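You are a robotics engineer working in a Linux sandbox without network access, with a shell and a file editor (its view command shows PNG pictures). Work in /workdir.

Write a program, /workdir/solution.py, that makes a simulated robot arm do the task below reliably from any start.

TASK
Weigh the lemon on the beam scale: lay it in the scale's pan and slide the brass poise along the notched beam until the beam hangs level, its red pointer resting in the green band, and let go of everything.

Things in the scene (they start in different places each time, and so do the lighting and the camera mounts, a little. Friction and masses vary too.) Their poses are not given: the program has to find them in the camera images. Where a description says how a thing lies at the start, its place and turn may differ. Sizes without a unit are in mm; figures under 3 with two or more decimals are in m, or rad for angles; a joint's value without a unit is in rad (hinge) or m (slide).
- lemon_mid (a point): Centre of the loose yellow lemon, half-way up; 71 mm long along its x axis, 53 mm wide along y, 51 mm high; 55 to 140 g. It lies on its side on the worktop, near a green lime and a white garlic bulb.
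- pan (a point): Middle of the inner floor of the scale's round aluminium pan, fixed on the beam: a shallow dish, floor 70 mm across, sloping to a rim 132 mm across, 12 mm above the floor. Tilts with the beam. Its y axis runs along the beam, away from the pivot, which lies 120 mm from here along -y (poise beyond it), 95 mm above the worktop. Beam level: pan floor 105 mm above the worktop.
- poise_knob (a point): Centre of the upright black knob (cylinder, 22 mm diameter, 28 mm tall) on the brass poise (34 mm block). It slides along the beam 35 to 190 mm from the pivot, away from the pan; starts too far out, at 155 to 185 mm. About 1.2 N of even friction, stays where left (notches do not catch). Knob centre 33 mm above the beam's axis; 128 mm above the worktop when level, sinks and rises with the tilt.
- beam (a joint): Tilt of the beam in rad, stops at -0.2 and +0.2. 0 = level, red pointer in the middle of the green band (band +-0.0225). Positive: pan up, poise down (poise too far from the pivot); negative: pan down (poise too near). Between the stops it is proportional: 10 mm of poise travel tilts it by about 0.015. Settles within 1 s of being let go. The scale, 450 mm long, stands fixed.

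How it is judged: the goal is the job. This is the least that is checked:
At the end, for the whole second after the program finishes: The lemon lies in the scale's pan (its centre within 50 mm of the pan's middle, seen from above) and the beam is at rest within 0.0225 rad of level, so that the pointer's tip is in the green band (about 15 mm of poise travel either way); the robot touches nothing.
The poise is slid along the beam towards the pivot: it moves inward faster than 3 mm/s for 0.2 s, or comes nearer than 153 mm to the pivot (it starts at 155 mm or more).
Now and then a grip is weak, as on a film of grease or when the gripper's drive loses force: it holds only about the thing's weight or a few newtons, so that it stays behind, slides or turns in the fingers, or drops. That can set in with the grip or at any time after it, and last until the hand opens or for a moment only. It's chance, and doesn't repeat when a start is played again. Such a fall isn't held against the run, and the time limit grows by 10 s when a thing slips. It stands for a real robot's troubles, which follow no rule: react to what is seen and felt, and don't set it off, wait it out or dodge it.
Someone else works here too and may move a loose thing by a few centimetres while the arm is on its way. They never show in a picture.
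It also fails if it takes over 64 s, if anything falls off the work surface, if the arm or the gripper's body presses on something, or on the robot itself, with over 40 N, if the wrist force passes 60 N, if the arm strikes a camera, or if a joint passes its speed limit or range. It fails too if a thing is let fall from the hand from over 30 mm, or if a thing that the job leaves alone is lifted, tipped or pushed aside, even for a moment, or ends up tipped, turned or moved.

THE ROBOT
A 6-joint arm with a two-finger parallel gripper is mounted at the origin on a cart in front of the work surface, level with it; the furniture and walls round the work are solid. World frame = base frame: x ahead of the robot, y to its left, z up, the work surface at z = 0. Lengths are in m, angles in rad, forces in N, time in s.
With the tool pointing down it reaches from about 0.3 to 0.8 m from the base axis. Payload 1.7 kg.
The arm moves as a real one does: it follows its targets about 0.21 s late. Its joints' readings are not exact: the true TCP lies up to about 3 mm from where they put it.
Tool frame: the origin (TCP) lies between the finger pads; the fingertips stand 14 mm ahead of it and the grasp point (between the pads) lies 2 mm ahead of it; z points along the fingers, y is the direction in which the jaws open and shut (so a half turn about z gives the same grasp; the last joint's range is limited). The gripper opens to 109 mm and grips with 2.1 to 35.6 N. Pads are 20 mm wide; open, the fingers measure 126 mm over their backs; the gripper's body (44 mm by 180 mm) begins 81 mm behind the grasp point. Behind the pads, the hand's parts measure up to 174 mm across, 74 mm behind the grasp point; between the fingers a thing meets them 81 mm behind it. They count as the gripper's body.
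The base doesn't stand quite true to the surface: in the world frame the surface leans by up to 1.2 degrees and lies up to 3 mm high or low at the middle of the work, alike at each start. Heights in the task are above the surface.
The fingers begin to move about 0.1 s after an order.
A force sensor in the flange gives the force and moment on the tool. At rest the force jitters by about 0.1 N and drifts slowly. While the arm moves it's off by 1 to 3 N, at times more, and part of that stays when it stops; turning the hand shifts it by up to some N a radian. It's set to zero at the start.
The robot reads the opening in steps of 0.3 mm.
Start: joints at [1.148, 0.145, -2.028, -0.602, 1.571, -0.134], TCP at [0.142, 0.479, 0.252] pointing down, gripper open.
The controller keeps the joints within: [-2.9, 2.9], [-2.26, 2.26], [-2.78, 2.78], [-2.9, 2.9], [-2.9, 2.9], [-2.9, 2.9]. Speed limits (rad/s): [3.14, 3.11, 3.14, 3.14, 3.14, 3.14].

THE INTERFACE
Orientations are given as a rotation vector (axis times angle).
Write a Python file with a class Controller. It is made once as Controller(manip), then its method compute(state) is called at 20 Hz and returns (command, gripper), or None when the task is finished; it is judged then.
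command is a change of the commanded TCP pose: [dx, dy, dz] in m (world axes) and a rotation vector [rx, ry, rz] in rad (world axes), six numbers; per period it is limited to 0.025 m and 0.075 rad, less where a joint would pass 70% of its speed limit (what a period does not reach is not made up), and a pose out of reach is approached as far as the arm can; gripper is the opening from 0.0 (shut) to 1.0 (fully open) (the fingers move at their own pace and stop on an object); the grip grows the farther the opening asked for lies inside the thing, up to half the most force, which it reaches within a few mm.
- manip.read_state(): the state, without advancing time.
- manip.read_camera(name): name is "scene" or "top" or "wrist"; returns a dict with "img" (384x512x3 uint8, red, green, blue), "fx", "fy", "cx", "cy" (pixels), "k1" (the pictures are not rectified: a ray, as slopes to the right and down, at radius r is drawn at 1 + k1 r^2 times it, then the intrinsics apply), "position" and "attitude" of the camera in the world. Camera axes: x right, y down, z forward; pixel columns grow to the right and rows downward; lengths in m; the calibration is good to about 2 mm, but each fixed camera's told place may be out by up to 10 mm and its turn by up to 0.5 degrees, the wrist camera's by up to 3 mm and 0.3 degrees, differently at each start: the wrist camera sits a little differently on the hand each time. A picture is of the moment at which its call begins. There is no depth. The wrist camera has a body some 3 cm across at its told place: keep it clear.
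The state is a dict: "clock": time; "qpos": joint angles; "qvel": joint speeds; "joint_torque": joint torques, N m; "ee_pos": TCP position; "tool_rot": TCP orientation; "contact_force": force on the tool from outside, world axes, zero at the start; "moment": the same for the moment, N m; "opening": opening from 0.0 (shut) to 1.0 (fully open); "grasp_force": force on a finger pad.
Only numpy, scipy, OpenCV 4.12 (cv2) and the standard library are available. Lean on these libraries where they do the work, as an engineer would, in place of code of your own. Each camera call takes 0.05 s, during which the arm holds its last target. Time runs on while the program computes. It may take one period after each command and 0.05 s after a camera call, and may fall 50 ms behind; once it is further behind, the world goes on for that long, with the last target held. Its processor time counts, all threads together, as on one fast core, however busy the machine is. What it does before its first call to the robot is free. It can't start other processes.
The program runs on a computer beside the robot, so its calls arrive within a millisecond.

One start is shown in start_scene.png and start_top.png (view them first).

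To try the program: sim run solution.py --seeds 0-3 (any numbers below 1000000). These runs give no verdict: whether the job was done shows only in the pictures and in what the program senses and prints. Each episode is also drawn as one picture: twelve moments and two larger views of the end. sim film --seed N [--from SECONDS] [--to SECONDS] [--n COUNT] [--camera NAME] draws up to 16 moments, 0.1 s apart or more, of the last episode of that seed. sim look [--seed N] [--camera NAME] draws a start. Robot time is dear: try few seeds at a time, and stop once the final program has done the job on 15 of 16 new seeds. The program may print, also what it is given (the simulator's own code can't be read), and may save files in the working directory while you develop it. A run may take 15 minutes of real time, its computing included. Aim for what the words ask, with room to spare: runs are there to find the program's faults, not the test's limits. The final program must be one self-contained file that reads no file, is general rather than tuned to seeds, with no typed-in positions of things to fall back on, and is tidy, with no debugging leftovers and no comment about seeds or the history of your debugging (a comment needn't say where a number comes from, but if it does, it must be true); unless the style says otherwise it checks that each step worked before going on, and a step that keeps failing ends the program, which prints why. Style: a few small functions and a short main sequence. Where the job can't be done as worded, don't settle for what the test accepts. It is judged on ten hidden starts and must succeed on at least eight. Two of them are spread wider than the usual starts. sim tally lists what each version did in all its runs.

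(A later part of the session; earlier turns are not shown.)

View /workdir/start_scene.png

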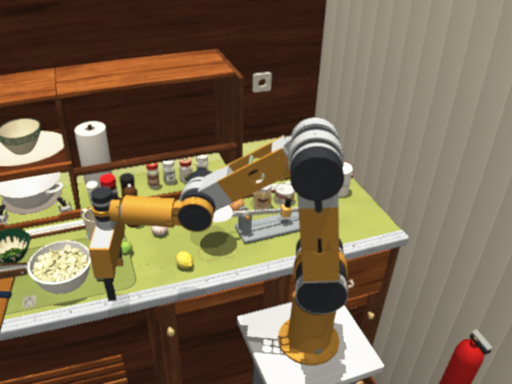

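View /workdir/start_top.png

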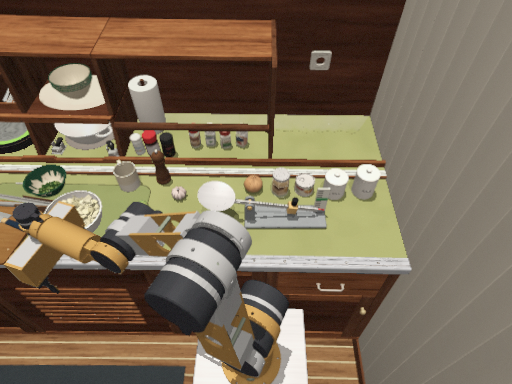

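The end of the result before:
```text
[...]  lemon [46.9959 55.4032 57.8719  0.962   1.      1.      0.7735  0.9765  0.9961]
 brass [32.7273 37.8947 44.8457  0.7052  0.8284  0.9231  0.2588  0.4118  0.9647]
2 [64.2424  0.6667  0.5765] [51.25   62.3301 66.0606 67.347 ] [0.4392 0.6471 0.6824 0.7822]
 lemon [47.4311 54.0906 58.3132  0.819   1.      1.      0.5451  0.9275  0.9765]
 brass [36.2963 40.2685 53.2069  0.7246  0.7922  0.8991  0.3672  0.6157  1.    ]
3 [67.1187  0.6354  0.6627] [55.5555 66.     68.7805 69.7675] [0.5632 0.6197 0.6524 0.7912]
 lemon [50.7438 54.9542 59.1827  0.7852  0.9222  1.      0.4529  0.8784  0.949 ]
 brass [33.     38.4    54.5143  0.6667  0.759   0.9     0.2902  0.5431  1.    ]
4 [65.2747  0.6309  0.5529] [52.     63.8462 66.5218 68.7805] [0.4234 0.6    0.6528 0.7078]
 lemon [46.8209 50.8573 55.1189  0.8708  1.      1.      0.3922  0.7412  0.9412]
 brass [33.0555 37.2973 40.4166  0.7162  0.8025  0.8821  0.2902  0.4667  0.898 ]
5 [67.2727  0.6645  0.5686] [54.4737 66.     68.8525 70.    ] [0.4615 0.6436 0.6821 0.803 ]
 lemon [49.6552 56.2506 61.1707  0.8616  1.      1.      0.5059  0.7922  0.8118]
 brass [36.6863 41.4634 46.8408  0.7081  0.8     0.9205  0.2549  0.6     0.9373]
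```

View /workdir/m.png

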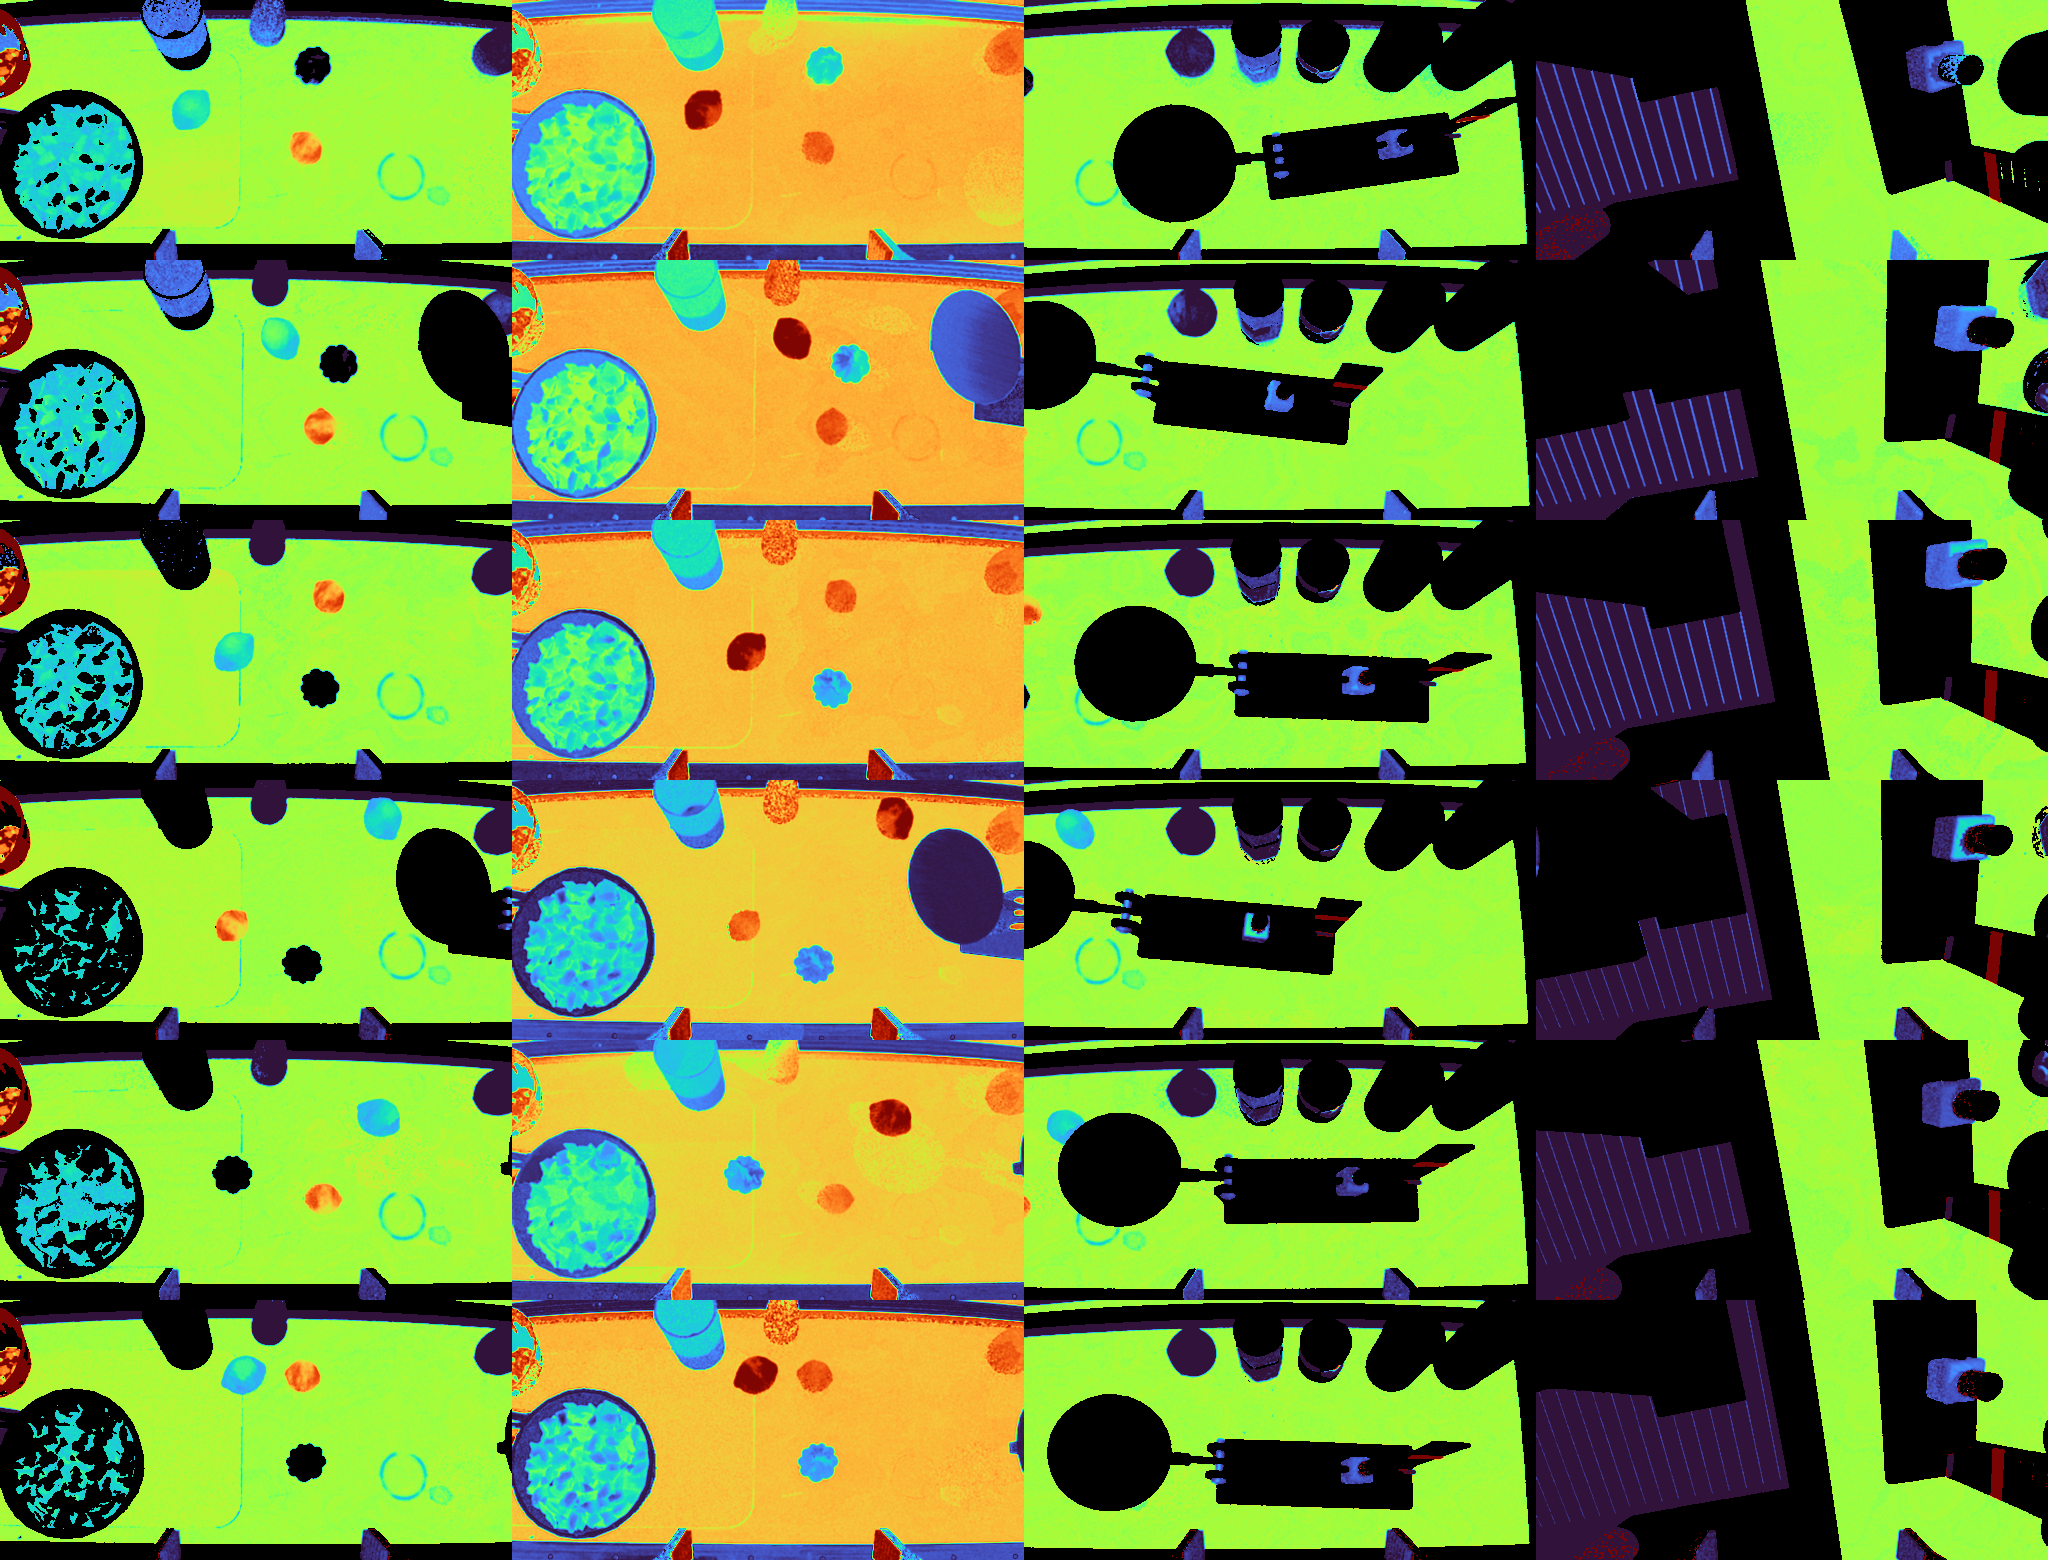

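```bash
cd /workdir; cat > solution.py <<'E'
"""Weigh a lemon on a beam scale, guided by the wrist camera.

The arm surveys the worktop, lays the lemon in the pan, then reads the pointer against the
green band and slides the poise until the two agree. Steps that take time are generators
of (command, gripper) pairs. A pose is (x, y, z, yaw, pitch, roll); with zero angles the
tool points down and the camera is on the far side of the hand. Units: m, rad, s, N.
"""
from itertools import product

import cv2
import numpy as np
from scipy import ndimage
from scipy.spatial.transform import Rotation

PERIOD = 0.05
UP = np.array([0.0, 0.0, 1.0])

FULL_OPENING = 0.109
CAMERA_IN_TOOL = np.array([0.079, -0.010, -0.148])
CAMERA_PLUMB = 0.28         # pitch at which the camera looks straight down
TRAVEL_Z = 0.225            # TCP height that clears everything on the worktop
MIN_REACH = 0.32
BUMP_FORCE = 12.0
SURVEY = [(0.37, 0.38, 0.29, 0, 0.33, 0), (0.37, 0.10, 0.29, 0, 0.33, 0),
          (0.345, -0.18, 0.29, 0, 0.33, 0)]

LEMON_HALF_HEIGHT = 0.0255
LEMON_JAWS = 0.078
LOW_THINGS = 0.06           # the lemon, the lime and the garlic are lower than this

# Points of the beam as (distance from the pivot towards the pointer, height over the axis).
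PAN_FLOOR, PAN_RIM, POINTER = (-0.120, 0.010), (-0.120, 0.022), (0.265, 0.0)
PIVOT_HEIGHT, BLOCK_UP, KNOB_UP = 0.095, 0.002, 0.033
PAN_RADIUS, KNOB_RADIUS = 0.066, 0.011
POINTER_SIDE, BAND_SIDE = 0.003, 0.014      # offsets from the beam's plane, towards the dial
BAND_ALONG = 0.257
POISE_START, POISE_RANGE = 0.170, (0.037, 0.188)
KNOB_JAWS = 0.044
STOP_TILT = 0.2
TILT_PER_METRE = 1.5
LEVEL = 0.009               # tilt accepted as level; the green band is +-0.0225


class Failure(Exception):
    """A step cannot be done, which ends the program."""


def surface_z(point):
    """Height of the worktop under a point: the base's lean, measured by touch."""
    return 0.010 - 0.0135 * point[0] + 0.008 * point[1]


def attitude(pose):
    return Rotation.from_euler("ZYX", [pose[3], -pose[4], np.pi + pose[5]])


def camera_pose(position, yaw, pitch=0.0):
    """The pose that puts the wrist camera at a position, or as near as the arm can fold."""
    pose = np.r_[position, yaw, pitch, 0.0]
    pose[:3] -= attitude(pose).apply(CAMERA_IN_TOOL)
    pose[:2] *= max(1.0, MIN_REACH / np.hypot(*pose[:2]))
    return pose


def at_height(pose, z):
    return np.r_[pose[:2], z, pose[3:]]


def backed_off(pose, distance):
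    return np.r_[pose[:3] - distance * attitude(pose).apply(UP), pose[3:]]


# ---------------------------------------------------------------- motion

class Arm:
    """Keeps the commanded pose and opening, and turns paths into commands."""

    def __init__(self, manip):
        self.manip = manip
        self.state = manip.read_state()
        self.pose = self.measured(0.0)
        self.jaws = FULL_OPENING

    def measured(self, near_yaw):
        upright = Rotation.from_rotvec(self.state["tool_rot"]) * Rotation.from_euler("x", np.pi)
        yaw, pitch, roll = upright.as_euler("ZYX")
        yaw += 2 * np.pi * round((near_yaw - yaw) / (2 * np.pi))
        return np.r_[self.state["ee_pos"], yaw, -pitch, roll]

    def gap(self):
        return self.state["opening"] * FULL_OPENING

    def look(self):
        return View(self.manip.read_camera("wrist"))

    def step(self, pose):
        turn = (attitude(pose) * attitude(self.pose).inv()).as_rotvec()
        command = np.r_[pose[:3] - self.pose[:3], turn]
        self.pose = pose
        yield command, self.jaws / FULL_OPENING

    def wait(self, seconds):
        for _ in range(round(seconds / PERIOD)):
            yield from self.step(self.pose)

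    def follow(self, path, seconds, stop=None):
        """Run along path(0..1) with soft ends. False if stop() cut it short."""
        rate = np.convolve(np.ones(int(seconds / PERIOD) + 1), np.ones(6))
        for share in np.cumsum(rate) / rate.sum():
            if stop and stop():
                return False
            yield from self.step(path(share))
        return True

    def glide(self, goal, speed=0.35, stop=None):
        """Command a straight move, without waiting for the arm to arrive."""
        start, change = self.pose, goal - self.pose
        seconds = np.linalg.norm(change / [speed, speed, speed, 1.3, 0.7, 0.7])
        return (yield from self.follow(lambda share: start + share * change, seconds, stop))

    def move(self, goal, speed=0.35, stop=None):
        """Move straight to a pose and arrive there. False if stop() cut it short."""
        goal = np.array(goal, float)
        for _ in range(3):
            if not (yield from self.glide(goal, speed, stop)):
                return False
            for patience in (0.3, 0.2):
                yield from self.wait(patience)
                error = self.measured(goal[3]) - goal
                if np.linalg.norm(error[:3]) < 0.004 and np.linalg.norm(error[3:]) < 0.025:
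                    return not (stop and stop())
            self.pose = goal + error        # the controller dropped part of the commands
        raise Failure(f"the arm cannot reach {goal.round(3)}")

    def lower(self, goal, speed):
        """Move down to a pose; on meeting something hard, go back and return False."""
        start, rest = self.pose, self.state["contact_force"]
        arrived = yield from self.move(
            goal, speed, lambda: np.linalg.norm(self.state["contact_force"] - rest) > BUMP_FORCE)
        if not arrived:
            for _ in range(3):
                back = start - self.pose
                yield from self.step(self.pose + back * min(1, 0.015 / (np.linalg.norm(back) + 1e-9)))
            yield from self.move(start)
        return arrived


# ---------------------------------------------------------------- pictures

class View:
    """A picture with its camera geometry and its colour masks."""

    def __init__(self, shot):
        self.position = np.array(shot["position"])
        self.rotation = Rotation.from_rotvec(shot["attitude"]).as_matrix()
        self.focal = np.array([shot["fx"], shot["fy"]])
        self.centre = np.array([shot["cx"], shot["cy"]])
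        self.k1 = shot["k1"]
        smooth = cv2.GaussianBlur(shot["img"], (3, 3), 0.6).astype(np.float32) / 255
        hue, sat, val = cv2.split(cv2.cvtColor(smooth, cv2.COLOR_RGB2HSV))
        # The worktop's own colour is the reference that cancels the lighting.
        olive = (hue > 52) & (hue < 85) & (sat > 0.45)
        if not olive.any():
            raise Failure("the wrist camera does not show the worktop")
        tint, excess = hue - np.median(hue[olive]), sat - np.median(sat[olive])
        self.lemon = (tint > -21) & (tint < 2) & (excess > 0.08)
        self.lime = (tint > 6) & (tint < 45) & (excess > -0.1)
        self.worktop = (tint > -16) & (tint <= 6) & (abs(excess) < 0.13)
        self.brass = (tint > -38) & (tint < -4) & (sat > 0.6) & (val > 0.2)
        self.red = ((hue < 14) | (hue > 345)) & (sat > 0.6) & (val > 0.25)
        self.green = (hue > 95) & (hue < 170) & (sat > 0.42) & (val > 0.1)
        self.grey = sat < 0.33

    def project(self, points):
        local = (points - self.position) @ self.rotation
        slopes = np.clip(local[..., :2] / np.maximum(local[..., 2:], 1e-3), -1.3, 1.3)
        return slopes * (1 + self.k1 * (slopes ** 2).sum(-1, keepdims=True)) * self.focal + self.centre

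    def sample(self, mask, points):
        """The mask's values where world points appear; False outside the picture."""
        u, v = np.moveaxis(np.rint(self.project(points)).astype(int), -1, 0)
        inside = (u >= 0) & (u < mask.shape[1]) & (v >= 0) & (v < mask.shape[0])
        return inside & mask[v * inside, u * inside]

    def on_plane(self, pixels, origin, normal=UP):
        """Where the pixels' rays meet a plane."""
        drawn = slopes = (np.asarray(pixels, float) - self.centre) / self.focal
        for _ in range(6):
            slopes = drawn / (1 + self.k1 * (slopes ** 2).sum(-1, keepdims=True))
        rays = np.concatenate([slopes, np.ones_like(slopes[..., :1])], -1) @ self.rotation.T
        return self.position + rays * ((origin - self.position) @ normal / (rays @ normal))[..., None]

    def on_worktop(self, pixels, height=0.0):
        """Where the pixels' rays pass at a height over the worktop."""
        rough = self.on_plane(pixels, height * UP).reshape(-1, 3).mean(0)
        return self.on_plane(pixels, (height + surface_z(rough)) * UP)


def morph(mask, operation, size):
    kernel = cv2.getStructuringElement(cv2.MORPH_ELLIPSE, (size, size))
    return cv2.morphologyEx(mask.astype(np.uint8), operation, kernel) > 0


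def blobs(mask, least):
    """Pixel lists (column, row) of the mask's blobs of at least a size, largest first."""
    _, labels, stats, _ = cv2.connectedComponentsWithStats(mask.astype(np.uint8))
    sizes = stats[:, cv2.CC_STAT_AREA]
    return [np.argwhere(labels == i)[:, ::-1] for i in np.argsort(-sizes) if i and sizes[i] >= least]


def outline(pixels):
    return cv2.convexHull(pixels.astype(np.float32))[:, 0]


def hull_centre(pixels):
    moments = cv2.moments(outline(pixels))
    return np.array([moments["m10"], moments["m01"]]) / moments["m00"]


def find_lemon(view, height=LEMON_HALF_HEIGHT):
    """The lemon's centre and the direction of its long axis, or None."""
    for pixels in blobs(morph(view.lemon, cv2.MORPH_OPEN, 5), 400):
        rim = view.on_worktop(outline(pixels), height)
        moments = cv2.moments((rim[:, :2] * 1000).astype(np.float32))
        solid = len(pixels) > 0.85 * cv2.contourArea(outline(pixels))
        width = min(cv2.minAreaRect((rim[:, :2] * 1000).astype(np.float32))[1])
        if solid and 1800 < moments["m00"] < 8000 and width > 42:
            centre = np.array([moments["m10"], moments["m01"]]) / moments["m00"] / 1000
            heading = np.arctan2(2 * moments["mu11"], moments["mu20"] - moments["mu02"]) / 2
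            return np.r_[centre, rim[0, 2]], heading
    return None


# ---------------------------------------------------------------- the scale

class Scale:
    """The scale's frame, from the pan's rim centre and the pointer with the beam at its stop."""

    def __init__(self, pan, pointer):
        along = np.r_[(pointer - pan)[:2], 0.0]
        self.along = along / np.linalg.norm(along)
        self.side = np.cross(UP, self.along)
        self.yaw = np.arctan2(self.side[1], self.side[0])
        self.pivot = np.zeros(3)
        misses = pan - self.point(*PAN_RIM, STOP_TILT), pointer - self.point(*POINTER, STOP_TILT, POINTER_SIDE)
        self.misfit = np.linalg.norm((misses[0] - misses[1])[:2])
        self.pivot = np.mean(misses, axis=0)
        self.pivot[2] = PIVOT_HEIGHT + surface_z(self.pivot)

    def point(self, along, up, tilt, side=0.0):
        cos, sin = np.cos(tilt), np.sin(tilt)
        return (self.pivot + self.along * (along * cos + up * sin)
                + UP * (up * cos - along * sin) + self.side * side)


def find_pan(view, origin, axes, reach):
    """Match a grey disc of the pan's size on a plane. Returns (score, centre)."""
    cell = reach / 150
    steps = np.arange(-150, 151) * cell
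    grid = origin + steps[:, None, None] * axes[0] + steps[None, :, None] * axes[1]
    near = steps[abs(steps) < PAN_RADIUS + 0.014]
    radius = np.hypot(*np.meshgrid(near, near))
    disc, ring = radius < PAN_RADIUS, (radius >= PAN_RADIUS) & (radius < PAN_RADIUS + 0.014)
    score = cv2.filter2D(view.sample(view.grey, grid).astype(np.float32), -1,
                         disc / disc.sum() - ring / ring.sum(), borderType=cv2.BORDER_CONSTANT)
    return score.max(), grid[np.unravel_index(score.argmax(), score.shape)]


def find_poise(view, scale, tilt, expected):
    """The brass block as (distance from the pivot, offset from the beam's plane), or None."""
    origin = scale.point(0, BLOCK_UP, tilt)
    axis = scale.point(1, BLOCK_UP, tilt) - origin
    for pixels in blobs(morph(view.brass, cv2.MORPH_CLOSE, 3), 100):
        offset = view.on_plane(hull_centre(pixels), origin, np.cross(axis, scale.side)) - origin
        if abs(offset @ axis - expected) < 0.04 and abs(offset @ scale.side) < 0.02:
            return offset @ axis, offset @ scale.side
    return None


def find_scale(views):
    """Locate the empty scale: a grey disc, a red pointer and the brass poise between them."""
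    rim_height = PIVOT_HEIGHT - PAN_RIM[0] * np.sin(STOP_TILT) + PAN_RIM[1] * np.cos(STOP_TILT)
    matches = [find_pan(view, view.on_worktop(view.centre, rim_height), np.eye(3), 0.35) for view in views]
    best = int(np.argmax([score for score, _ in matches]))
    score, pan = matches[best]
    if score < 0.5:
        raise Failure("the scale's pan is not to be seen")
    for view in reversed(views):
        for pixels in blobs(view.red, 5):
            pointer = view.on_worktop(pixels.mean(0), PIVOT_HEIGHT - POINTER[0] * np.sin(STOP_TILT))
            scale = Scale(pan, pointer)
            if scale.misfit < 0.025 and find_poise(view, scale, STOP_TILT, POISE_START):
                rim = scale.point(*PAN_RIM, STOP_TILT)
                axes = scale.point(1, 0, STOP_TILT) - scale.pivot, scale.side
                return Scale(find_pan(views[best], rim, axes, 0.12)[1], pointer)
    raise Failure("the scale's pointer and poise are not to be seen")


def dial_tilt(view, scale):
    """The beam's tilt from the pointer's height against the green band's, or None."""
    def height(mask, least, centre, along, side, leeway):
        for pixels in blobs(mask, least):
            offset = view.on_plane(centre(pixels), scale.pivot + side * scale.side, scale.side) - scale.pivot
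            if abs(offset @ scale.along - along) < 0.025 and abs(offset[2]) < leeway:
                return offset[2]
        return None

    band = height(morph(view.green, cv2.MORPH_CLOSE, 7), 60, hull_centre, BAND_ALONG, BAND_SIDE, 0.03)
    pointer = height(view.red, 12, lambda pixels: pixels.mean(0), POINTER[0], POINTER_SIDE, 0.08)
    if band is None or pointer is None:
        return None
    return np.arcsin((band - pointer) / POINTER[0])


# ---------------------------------------------------------------- choosing the grasp

def hand_points():
    """Points of the space the open hand sweeps on its way in, in the tool frame."""
    points = []
    for back in np.arange(-0.014, 0.21, 0.007):
        outer = LEMON_JAWS / 2 + np.interp(back, [0.015, 0.072], [0.009, 0.033])
        across = [-outer, -LEMON_JAWS / 2, LEMON_JAWS / 2, outer]
        points += product([-0.01, 0.01], across, [-back])
        if back > 0.068:
            points += product([-0.022, 0.022], np.linspace(-0.09, 0.09, 13), [-back])
        if back > 0.125:
            points += product(np.linspace(0.03, 0.095, 5), [-0.026, -0.01, 0.006], [-back])
    return np.array(points)


def clearance_map(views, lemon, scale):
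    """A function giving points' distances from what may be in the way around the lemon.

    Space is free where a picture shows the worktop, or low fruit, behind it. Near the
    worktop only the newest picture counts, because loose things may have been moved.
    """
    cell = 0.006
    corner = lemon - [0.18, 0.18, LEMON_HALF_HEIGHT]
    grid = corner + cell * np.moveaxis(np.indices((61, 61, 35)), 0, -1)
    high = grid[..., 2] > corner[2] + LOW_THINGS
    free = np.zeros(high.shape, bool)
    pixels = np.moveaxis(np.indices(views[0].worktop.shape)[::-1, ::4, ::4], 0, -1)
    front = np.percentile(views[0].on_worktop(pixels[views[0].worktop[::4, ::4]])[:, 0], 2)
    for view in views:
        bare = morph(view.worktop | view.lemon | view.lime, cv2.MORPH_CLOSE, 5)
        bare = morph(bare, cv2.MORPH_OPEN, 9)
        rays = grid - view.position
        past_front = view.position[0] - rays[..., 0] / rays[..., 2] * view.position[2] < front
        free |= high & (view.sample(bare, grid) | past_front)
    free |= views[-1].sample(bare & ~morph(views[-1].lime, cv2.MORPH_OPEN, 5), grid) | (grid[..., 0] < front)
    from_pan = grid - scale.point(*PAN_RIM, STOP_TILT)
    free &= (np.linalg.norm(from_pan[..., :2], axis=-1) > PAN_RADIUS) | (from_pan[..., 2] > 0.016) | ~high
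    distance = ndimage.distance_transform_edt(free, sampling=cell) - cell / 2
    return lambda points: ndimage.map_coordinates(distance, ((points - corner) / cell).T, order=1, cval=1.0)


def plan_grasp(views, lemon, heading, scale):
    """The grasp across the lemon that keeps the hand clearest of its neighbours."""
    clearance, hand, options = clearance_map(views, lemon, scale), hand_points(), []
    for turns, skew, roll in product((-1, 0, 1), np.linspace(-0.45, 0.45, 7), np.linspace(-0.4, 0.4, 7)):
        yaw = heading + turns * np.pi + skew
        if abs(yaw - np.arctan2(lemon[1], lemon[0])) > 2.5:       # range of the last joint
            continue
        pose = backed_off(np.r_[lemon, yaw, 0.0, roll], 0.002 + 0.025 * abs(roll))
        room = clearance(pose[:3] + attitude(pose).apply(hand))
        cost = (max(0.0, 0.022 - room.min()) + 0.1 * np.mean(room < 0.003)
                + 0.04 * skew ** 2 + 0.05 * roll ** 2 + 0.001 * abs(yaw - np.pi / 2))
        options.append((cost, room.min(), pose))
    _, room, pose = min(options, key=lambda option: option[0])
    print(f"grasp {pose.round(3)} with {room * 1000:.0f} mm of room")
    return pose if room > 0 else None


# ---------------------------------------------------------------- the steps

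def survey(arm):
    views = []
    for pose in SURVEY:
        yield from arm.move(pose)
        views.append(arm.look())
    return views


def lemon_in_pan(view, scale):
    """Whether the picture shows the lemon lying well inside the pan."""
    pan = scale.point(*PAN_FLOOR, STOP_TILT / 2)
    found = find_lemon(view, pan[2] - surface_z(pan) + LEMON_HALF_HEIGHT)
    return found is not None and np.linalg.norm((found[0] - pan)[:2]) < 0.042


def search_lemon(arm, views):
    """The lemon's rough place, from the given pictures or else from a new survey."""
    sightings = [found for found in map(find_lemon, views) if found]
    for pose in SURVEY:
        if sightings:
            break
        yield from arm.move(pose)
        sightings = [found for found in [find_lemon(arm.look())] if found]
    if not sightings:
        raise Failure("the lemon is not to be seen")
    return sightings[-1][0]


def pick_lemon(arm, scale, views, lemon):
    """Grasp the lemon and lift it. Returns the TCP's height over its centre, or None."""
    yield from arm.move(camera_pose(at_height(lemon, 0.42), 0.0, CAMERA_PLUMB))
    above = arm.look()
    found = find_lemon(above)
    if not found or np.linalg.norm(found[0] - lemon) > 0.06:
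        print("the lemon is not where it was seen")
        return None
    lemon, heading = found
    grasp = plan_grasp(views + [above], lemon, heading, scale)
    if grasp is None:
        print("there is no room for the hand around the lemon")
        return None
    arm.jaws = LEMON_JAWS
    high = backed_off(grasp, (TRAVEL_Z - grasp[2]) / np.cos(grasp[5]))
    yield from arm.glide(high)
    yield from arm.move(backed_off(grasp, 0.065), 0.25)
    found = find_lemon(arm.look())
    if not found or np.linalg.norm(found[0] - lemon) > 0.012:
        print("the lemon has moved")
        yield from arm.move(high)
        return None
    print("close look", found[0] - lemon)
    grasp[:3] += found[0] - lemon
    if (yield from arm.lower(grasp, 0.1)):
        arm.jaws = 0.0
        yield from arm.wait(0.8)
        width = arm.gap()
        print("width", width, arm.state["grasp_force"])
        if 0.044 < width < 0.072:
            yield from arm.move(backed_off(grasp, 0.02), 0.1)
            if arm.gap() > width - 0.003:
                yield from arm.glide(high, 0.25)
                return np.linalg.norm(grasp[:3] - found[0])
            yield from arm.lower(grasp, 0.1)
        arm.jaws = LEMON_JAWS
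        yield from arm.wait(0.6)
    print("the grasp did not hold")
    yield from arm.move(high)
    return None


def place_lemon(arm, scale, grip_height):
    """Lay the lemon in the pan, lengthwise along the beam so that tilting cannot roll it."""
    def dropped():
        return arm.gap() < 0.03

    # The empty pan is up and gives way softly: the lemon goes down until it bears on it.
    rest = scale.point(PAN_FLOOR[0], PAN_FLOOR[1] + LEMON_HALF_HEIGHT, 0.11) + grip_height * UP
    pose = np.r_[rest, scale.yaw + np.pi / 2, 0.0, 0.0]
    if (yield from arm.move(at_height(pose, TRAVEL_Z), 0.3, dropped)):
        if not (yield from arm.lower(pose, 0.09)):
            raise Failure("something hard is in the way over the pan")
        print("release", arm.gap())
        arm.jaws = LEMON_JAWS
        yield from arm.wait(0.6)
    else:
        print("the lemon dropped")
    arm.jaws = LEMON_JAWS
    yield from arm.move(at_height(arm.pose, TRAVEL_Z + 0.01), 0.2)


def load_pan(arm, scale, views):
    recent = views
    for _ in range(6):
        lemon = yield from search_lemon(arm, recent)
        grip_height = yield from pick_lemon(arm, scale, views, lemon)
        if grip_height is not None:
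            yield from place_lemon(arm, scale, grip_height)
        recent = [arm.look()]
        if lemon_in_pan(recent[0], scale):
            return
    raise Failure("the lemon could not be brought into the pan")


def read_tilt(arm, scale):
    """Look at the dial from the front until two readings in a row agree."""
    arm.jaws = FULL_OPENING
    eye = scale.point(0.19, 0.23, 0.0, -0.135)
    yield from arm.move(camera_pose(eye, min(scale.yaw + 1.4, 1.5)))
    previous = None
    for _ in range(12):
        tilt = dial_tilt(arm.look(), scale)
        if None not in (tilt, previous) and abs(tilt - previous) < 0.003:
            print(f"{arm.state['clock']:.1f} s: tilt {tilt:+.4f}")
            return (tilt + previous) / 2
        previous = tilt
        yield from arm.wait(0.25)
    raise Failure("the pointer cannot be read or does not come to rest")


def slide_poise(arm, scale, tilt, expected):
    """Straddle the knob and push it to where the beam should level. Returns that place."""
    def hand(along, tilt, side=0.0):
        return np.r_[scale.point(along, KNOB_UP, tilt, side) + 0.010 * UP, scale.yaw, 0.0, 0.0]

    hover_z = scale.pivot[2] + 0.095
    arm.jaws = KNOB_JAWS
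    yield from arm.move(at_height(hand(expected, tilt), hover_z))
    found = find_poise(arm.look(), scale, tilt, expected)
    if not found:
        raise Failure("the poise is not to be seen")
    start, side = found
    goal = np.clip(start - tilt / TILT_PER_METRE, *POISE_RANGE)
    print(f"poise from {start * 1000:.0f} to {goal * 1000:.0f} mm, side {side}")
    yield from arm.glide(at_height(hand(start, tilt, side), hover_z))
    if not (yield from arm.lower(hand(start, tilt, side), 0.12)):
        raise Failure("something hard is in the way at the poise")
    travel = goal - start + np.sign(goal - start) * (KNOB_JAWS / 2 - KNOB_RADIUS)
    yield from arm.follow(lambda share: hand(start + share * travel, (1 - share) * tilt, side),
                          abs(travel) / 0.07)
    yield from arm.wait(0.3)
    yield from arm.glide(hand(goal, 0.0, side))
    yield from arm.move(at_height(arm.pose, hover_z), 0.15)
    return goal


def weigh(arm):
    views = yield from survey(arm)
    scale = find_scale(views)
    yield from load_pan(arm, scale, views)
    poise = POISE_START
    tilt = yield from read_tilt(arm, scale)
    for _ in range(4):
        poise = yield from slide_poise(arm, scale, tilt, poise)
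        tilt = yield from read_tilt(arm, scale)
        if abs(tilt) < LEVEL:
            print("done: the lemon is in the pan and the beam is level")
            return
    raise Failure(f"the beam does not level; its tilt is {tilt:+.3f}")


class Controller:
    def __init__(self, manip):
        self.arm = Arm(manip)
        self.steps = weigh(self.arm)

    def compute(self, state):
        self.arm.state = state
        try:
            return next(self.steps, None)
        except Failure as failure:
            print("giving up:", failure)
            return None
E
cat > off.py <<'E'
import pickle,time,solution as S
from solution import *
np.set_printoptions(precision=4,suppress=True,linewidth=150)
rows=[]
for n in range(6):
  P=pickle.load(open(f'd/s{n}.pkl','rb'));t=time.time();V=[View(p) for p in P];t1=time.time()
  sc=find_scale(V[:3]);print(n,sc.pivot,sc.yaw,sc.misfit,'t',t1-t,time.time()-t1)
  print('  pan',[round(float(find_pan(v,v.on_worktop(v.centre,.14),np.eye(3),.35)[0]),2) for v in V[:3]])
  print('  lemon',[find_lemon(v) for v in V[:3]])
  print('  poise',np.array([find_poise(v,sc,.2,.17) or (0,0) for v in V[2:]]).ravel())
  print('  tilt',[dial_tilt(v,sc) for v in V[3:]])
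E
python3 off.py
```

```text
0 [ 0.4595 -0.1301  0.0978] 0.14442461275555168 0.003834947392360555 t 0.0494999885559082 0.13863015174865723
  pan [0.51, 0.8, 0.9]
  lemon [(array([0.5351, 0.4843, 0.0322]), np.float64(-0.5738967849676049)), (array([0.5317, 0.4814, 0.0322]), np.float64(-1.3496748423776053)), None]
  poise [ 0.1597 -0.002   0.1625 -0.0059  0.1623 -0.0061  0.1622 -0.0122]
  tilt [None, np.float64(0.20079678971837212), None]
1 [0.5137 0.0401 0.0984] -0.11546877955017161 0.0031364798233361403 t 0.04631805419921875 0.08704662322998047
  pan [0.69, 0.83, 0.66]
  lemon [(array([0.5841, 0.3523, 0.0304]), np.float64(0.485854152390106)), (array([0.5807, 0.3518, 0.0305]), np.float64(0.7398028760890772)), None]
  poise [ 0.1733 -0.005   0.1732 -0.0025  0.174  -0.0024  0.      0.    ]
  tilt [np.float64(0.20269022343024012), np.float64(0.2019666934439487), None]
2 [ 0.4617 -0.0854  0.0981] -0.02248446801450677 0.003043631270479239 t 0.030991077423095703 0.09411764144897461
  pan [0.52, 0.75, 0.87]
  lemon [(array([0.5021, 0.42  , 0.0321]), np.float64(-0.7594025861008012)), (array([0.4989, 0.4186, 0.0321]), np.float64(-1.2052841307323527)), None]
  poise [ 0.1511 -0.0026  0.1553 -0.0048  0.1544 -0.0051  0.      0.    ]
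  tilt [None, np.float64(0.1896315723829281), None]
3 [0.493  0.0647 0.0989] -0.09320133459489965 0.003145118761406671 t 0.02841353416442871 0.1120607852935791
  pan [0.67, 0.9, 0.55]
  lemon [(array([0.6529, 0.1928, 0.0282]), np.float64(-0.018532436475997786)), (array([0.6561, 0.195 , 0.0281]), np.float64(1.009463060552083)), (array([0.6443, 0.194 , 0.0283]), np.float64(0.795357375760643))]
  poise [ 0.1663 -0.0034  0.165  -0.0057  0.1653 -0.0054  0.      0.    ]
  tilt [np.float64(0.21249116508305216), np.float64(0.19983461039423242), None]
4 [ 0.4827 -0.0652  0.098 ] 0.01787353452242237 0.0033807168254294307 t 0.031023740768432617 0.09524035453796387
  pan [0.48, 0.76, 0.82]
  lemon [(array([0.5891, 0.2026, 0.0291]), np.float64(1.3402828410420242)), (array([0.5852, 0.2026, 0.0292]), np.float64(0.8544858558850705)), (array([0.5853, 0.2078, 0.0293]), np.float64(-1.4233101560275117))]
  poise [ 0.164  -0.0034  0.165  -0.0045  0.1655 -0.0045  0.165  -0.0181]
  tilt [np.float64(0.21636664037769127), np.float64(0.20171961817765902), None]
5 [ 0.4515 -0.0554  0.0985] -0.029420715496945925 0.0031002732239659805 t 0.028756141662597656 0.11480855941772461
  pan [0.45, 0.78, 0.79]
  lemon [(array([0.5885, 0.4068, 0.0308]), np.float64(-1.0205860244609275)), (array([0.5848, 0.4057, 0.0308]), np.float64(1.4753766707608773)), None]
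  poise [ 0.1821 -0.0021  0.1808 -0.0032  0.1815 -0.0043  0.1813 -0.0184]
  tilt [np.float64(0.21179987480321255), np.float64(0.2053707291803952), None]
```

```bash
cd /workdir; cat > off2.py <<'E'
import pickle,time,solution as S
from solution import *
np.set_printoptions(precision=1,suppress=True,linewidth=150)
def tri(obs):
    A=0;b=0
    for v,p in obs:
        r=v.on_plane(p,np.zeros(3))-v.position;r/=np.linalg.norm(r);M=np.eye(3)-np.outer(r,r);A=A+M;b=b+M@v.position
    X=np.linalg.solve(A,b);return X,np.array([np.linalg.norm(v.project(X)-p) for v,p in obs])
ims=[]
for n in range(6):
  P=pickle.load(open(f'd/s{n}.pkl','rb'));V=[View(p) for p in P]
  sc=find_scale(V[:3]);F=np.array([sc.along,sc.side,UP])
  print(n)
  for name,m,X,ce in(('red',lambda v:v.red,sc.point(.265,0,.2),lambda p:p.mean(0)),('band',lambda v:morph(v.green,cv2.MORPH_CLOSE,7),sc.point(.257,0,0,.014),hull_centre),('block',lambda v:morph(v.brass,cv2.MORPH_CLOSE,3),sc.point(.165,0,.2),hull_centre)):
    for sel in (V[3:],V[2:]):
      obs=[(v,ce(b)) for v in sel for b in blobs(m(v),14) if np.linalg.norm(b.mean(0)-v.project(X))<30 and b[:,0].max()<510 and b[:,1].min()>1 and (name!='block' or len(b)>200)]
      if len(obs)>1:
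        Y,r=tri(obs);print('  ',name,F@(Y-sc.pivot)*1000,r)
  im=[]
  for p,v in zip(P[3:],V[3:]):
    a=p['img'][...,::-1].copy();u,w=v.project(sc.point(.24,0,.1)).astype(int)
    a=cv2.resize(a,None,fx=3,fy=3,interpolation=cv2.INTER_CUBIC)
    for m in(v.red,v.green):
      cv2.drawContours(a,cv2.findContours(cv2.resize(m.astype(np.uint8),None,fx=3,fy=3,interpolation=0),0,1)[0],-1,(255,255,0),1)
    im.append(cv2.getRectSubPix(a,(400,260),(3.*u,3.*w)))
  ims.append(np.hstack(im))
cv2.imwrite('m.png',np.vstack(ims))
E
python3 off2.py
```

View /workdir/m.png

```text
0
   red [259.2  -1.2 -54.1] [0.2 0.2 0. ]
   red [260.   -0.  -55.3] [1.2 1.  0.5 0.3]
   band [257.3  10.7  -4.8] [0.5 0.5]
   band [259.   13.1  -9.5] [0.9 1.7 0.6]
   block [159.6  -5.8 -30.8] [0.1 0.1]
   block [159.5  -3.1 -35.9] [1.5 2.1 0.2]
1
   red [258.8   3.6 -54.8] [0.2 0.5 0.8]
   red [258.5   2.3 -53.2] [0.8 0.9 0.3 1. ]
   band [257.1  15.3  -2.7] [0. 0.]
   band [256.6  13.3  -0. ] [1.1 1.4 0.3]
   block [170.6  -2.5 -32.6] [0.4 0.5]
   block [170.6  -4.3 -29.7] [1.  1.3 0.8]
2
   red [259.4  -2.7 -51.1] [0.2 0.4 0.3]
   red [260.4  -0.1 -55.2] [1.2 1.7 0.8 1. ]
   band [256.9   8.8  -4.7] [0.3 0.3]
   band [258.4  11.7  -9.4] [1.1 1.8 0.5]
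   block [152.1  -4.7 -29.4] [0.5 0.6]
   block [151.2  -2.1 -35.6] [0.7 1.9 1. ]
3
   red [259.1  -0.2 -53.6] [0.2 0.5 0.3]
   red [259.5   0.8 -55. ] [0.6 0.6 0.6 0.4]
   band [257.5  11.   -3. ] [0.2 0.2]
   band [258.5  12.5  -5.3] [0.6 0.8 0.6]
   block [162.3  -5.8 -30.1] [0.2 0.2]
   block [162.4  -4.1 -33.2] [1.  1.3 0.4]
4
   red [258.2   0.8 -54.9] [0.1 0.4 0.4]
   red [258.4   1.  -55. ] [0.5 0.3 0.4 0.6]
   band [256.5  12.4  -4. ] [0.2 0.2]
   band [256.5  12.3  -3.3] [0.5 0.1 0.7]
   block [162.4  -4.4 -31.1] [0.3 0.3]
   block [162.1  -3.3 -33.5] [0.4 0.8 0.5]
5
   red [257.    2.2 -55.5] [0.2 0.4 0.6]
   red [257.1   1.2 -53.1] [1.6 0.7 0.5 1.7]
   band [255.4  13.7  -2.7] [0.1 0.1]
   band [255.4  13.   -0.7] [1.  0.5 1.1]
   block [177.9  -2.5 -37.4] [0.4 0.4]
   block [178.3  -2.6 -35.9] [0.9 0.9 0.8]
```

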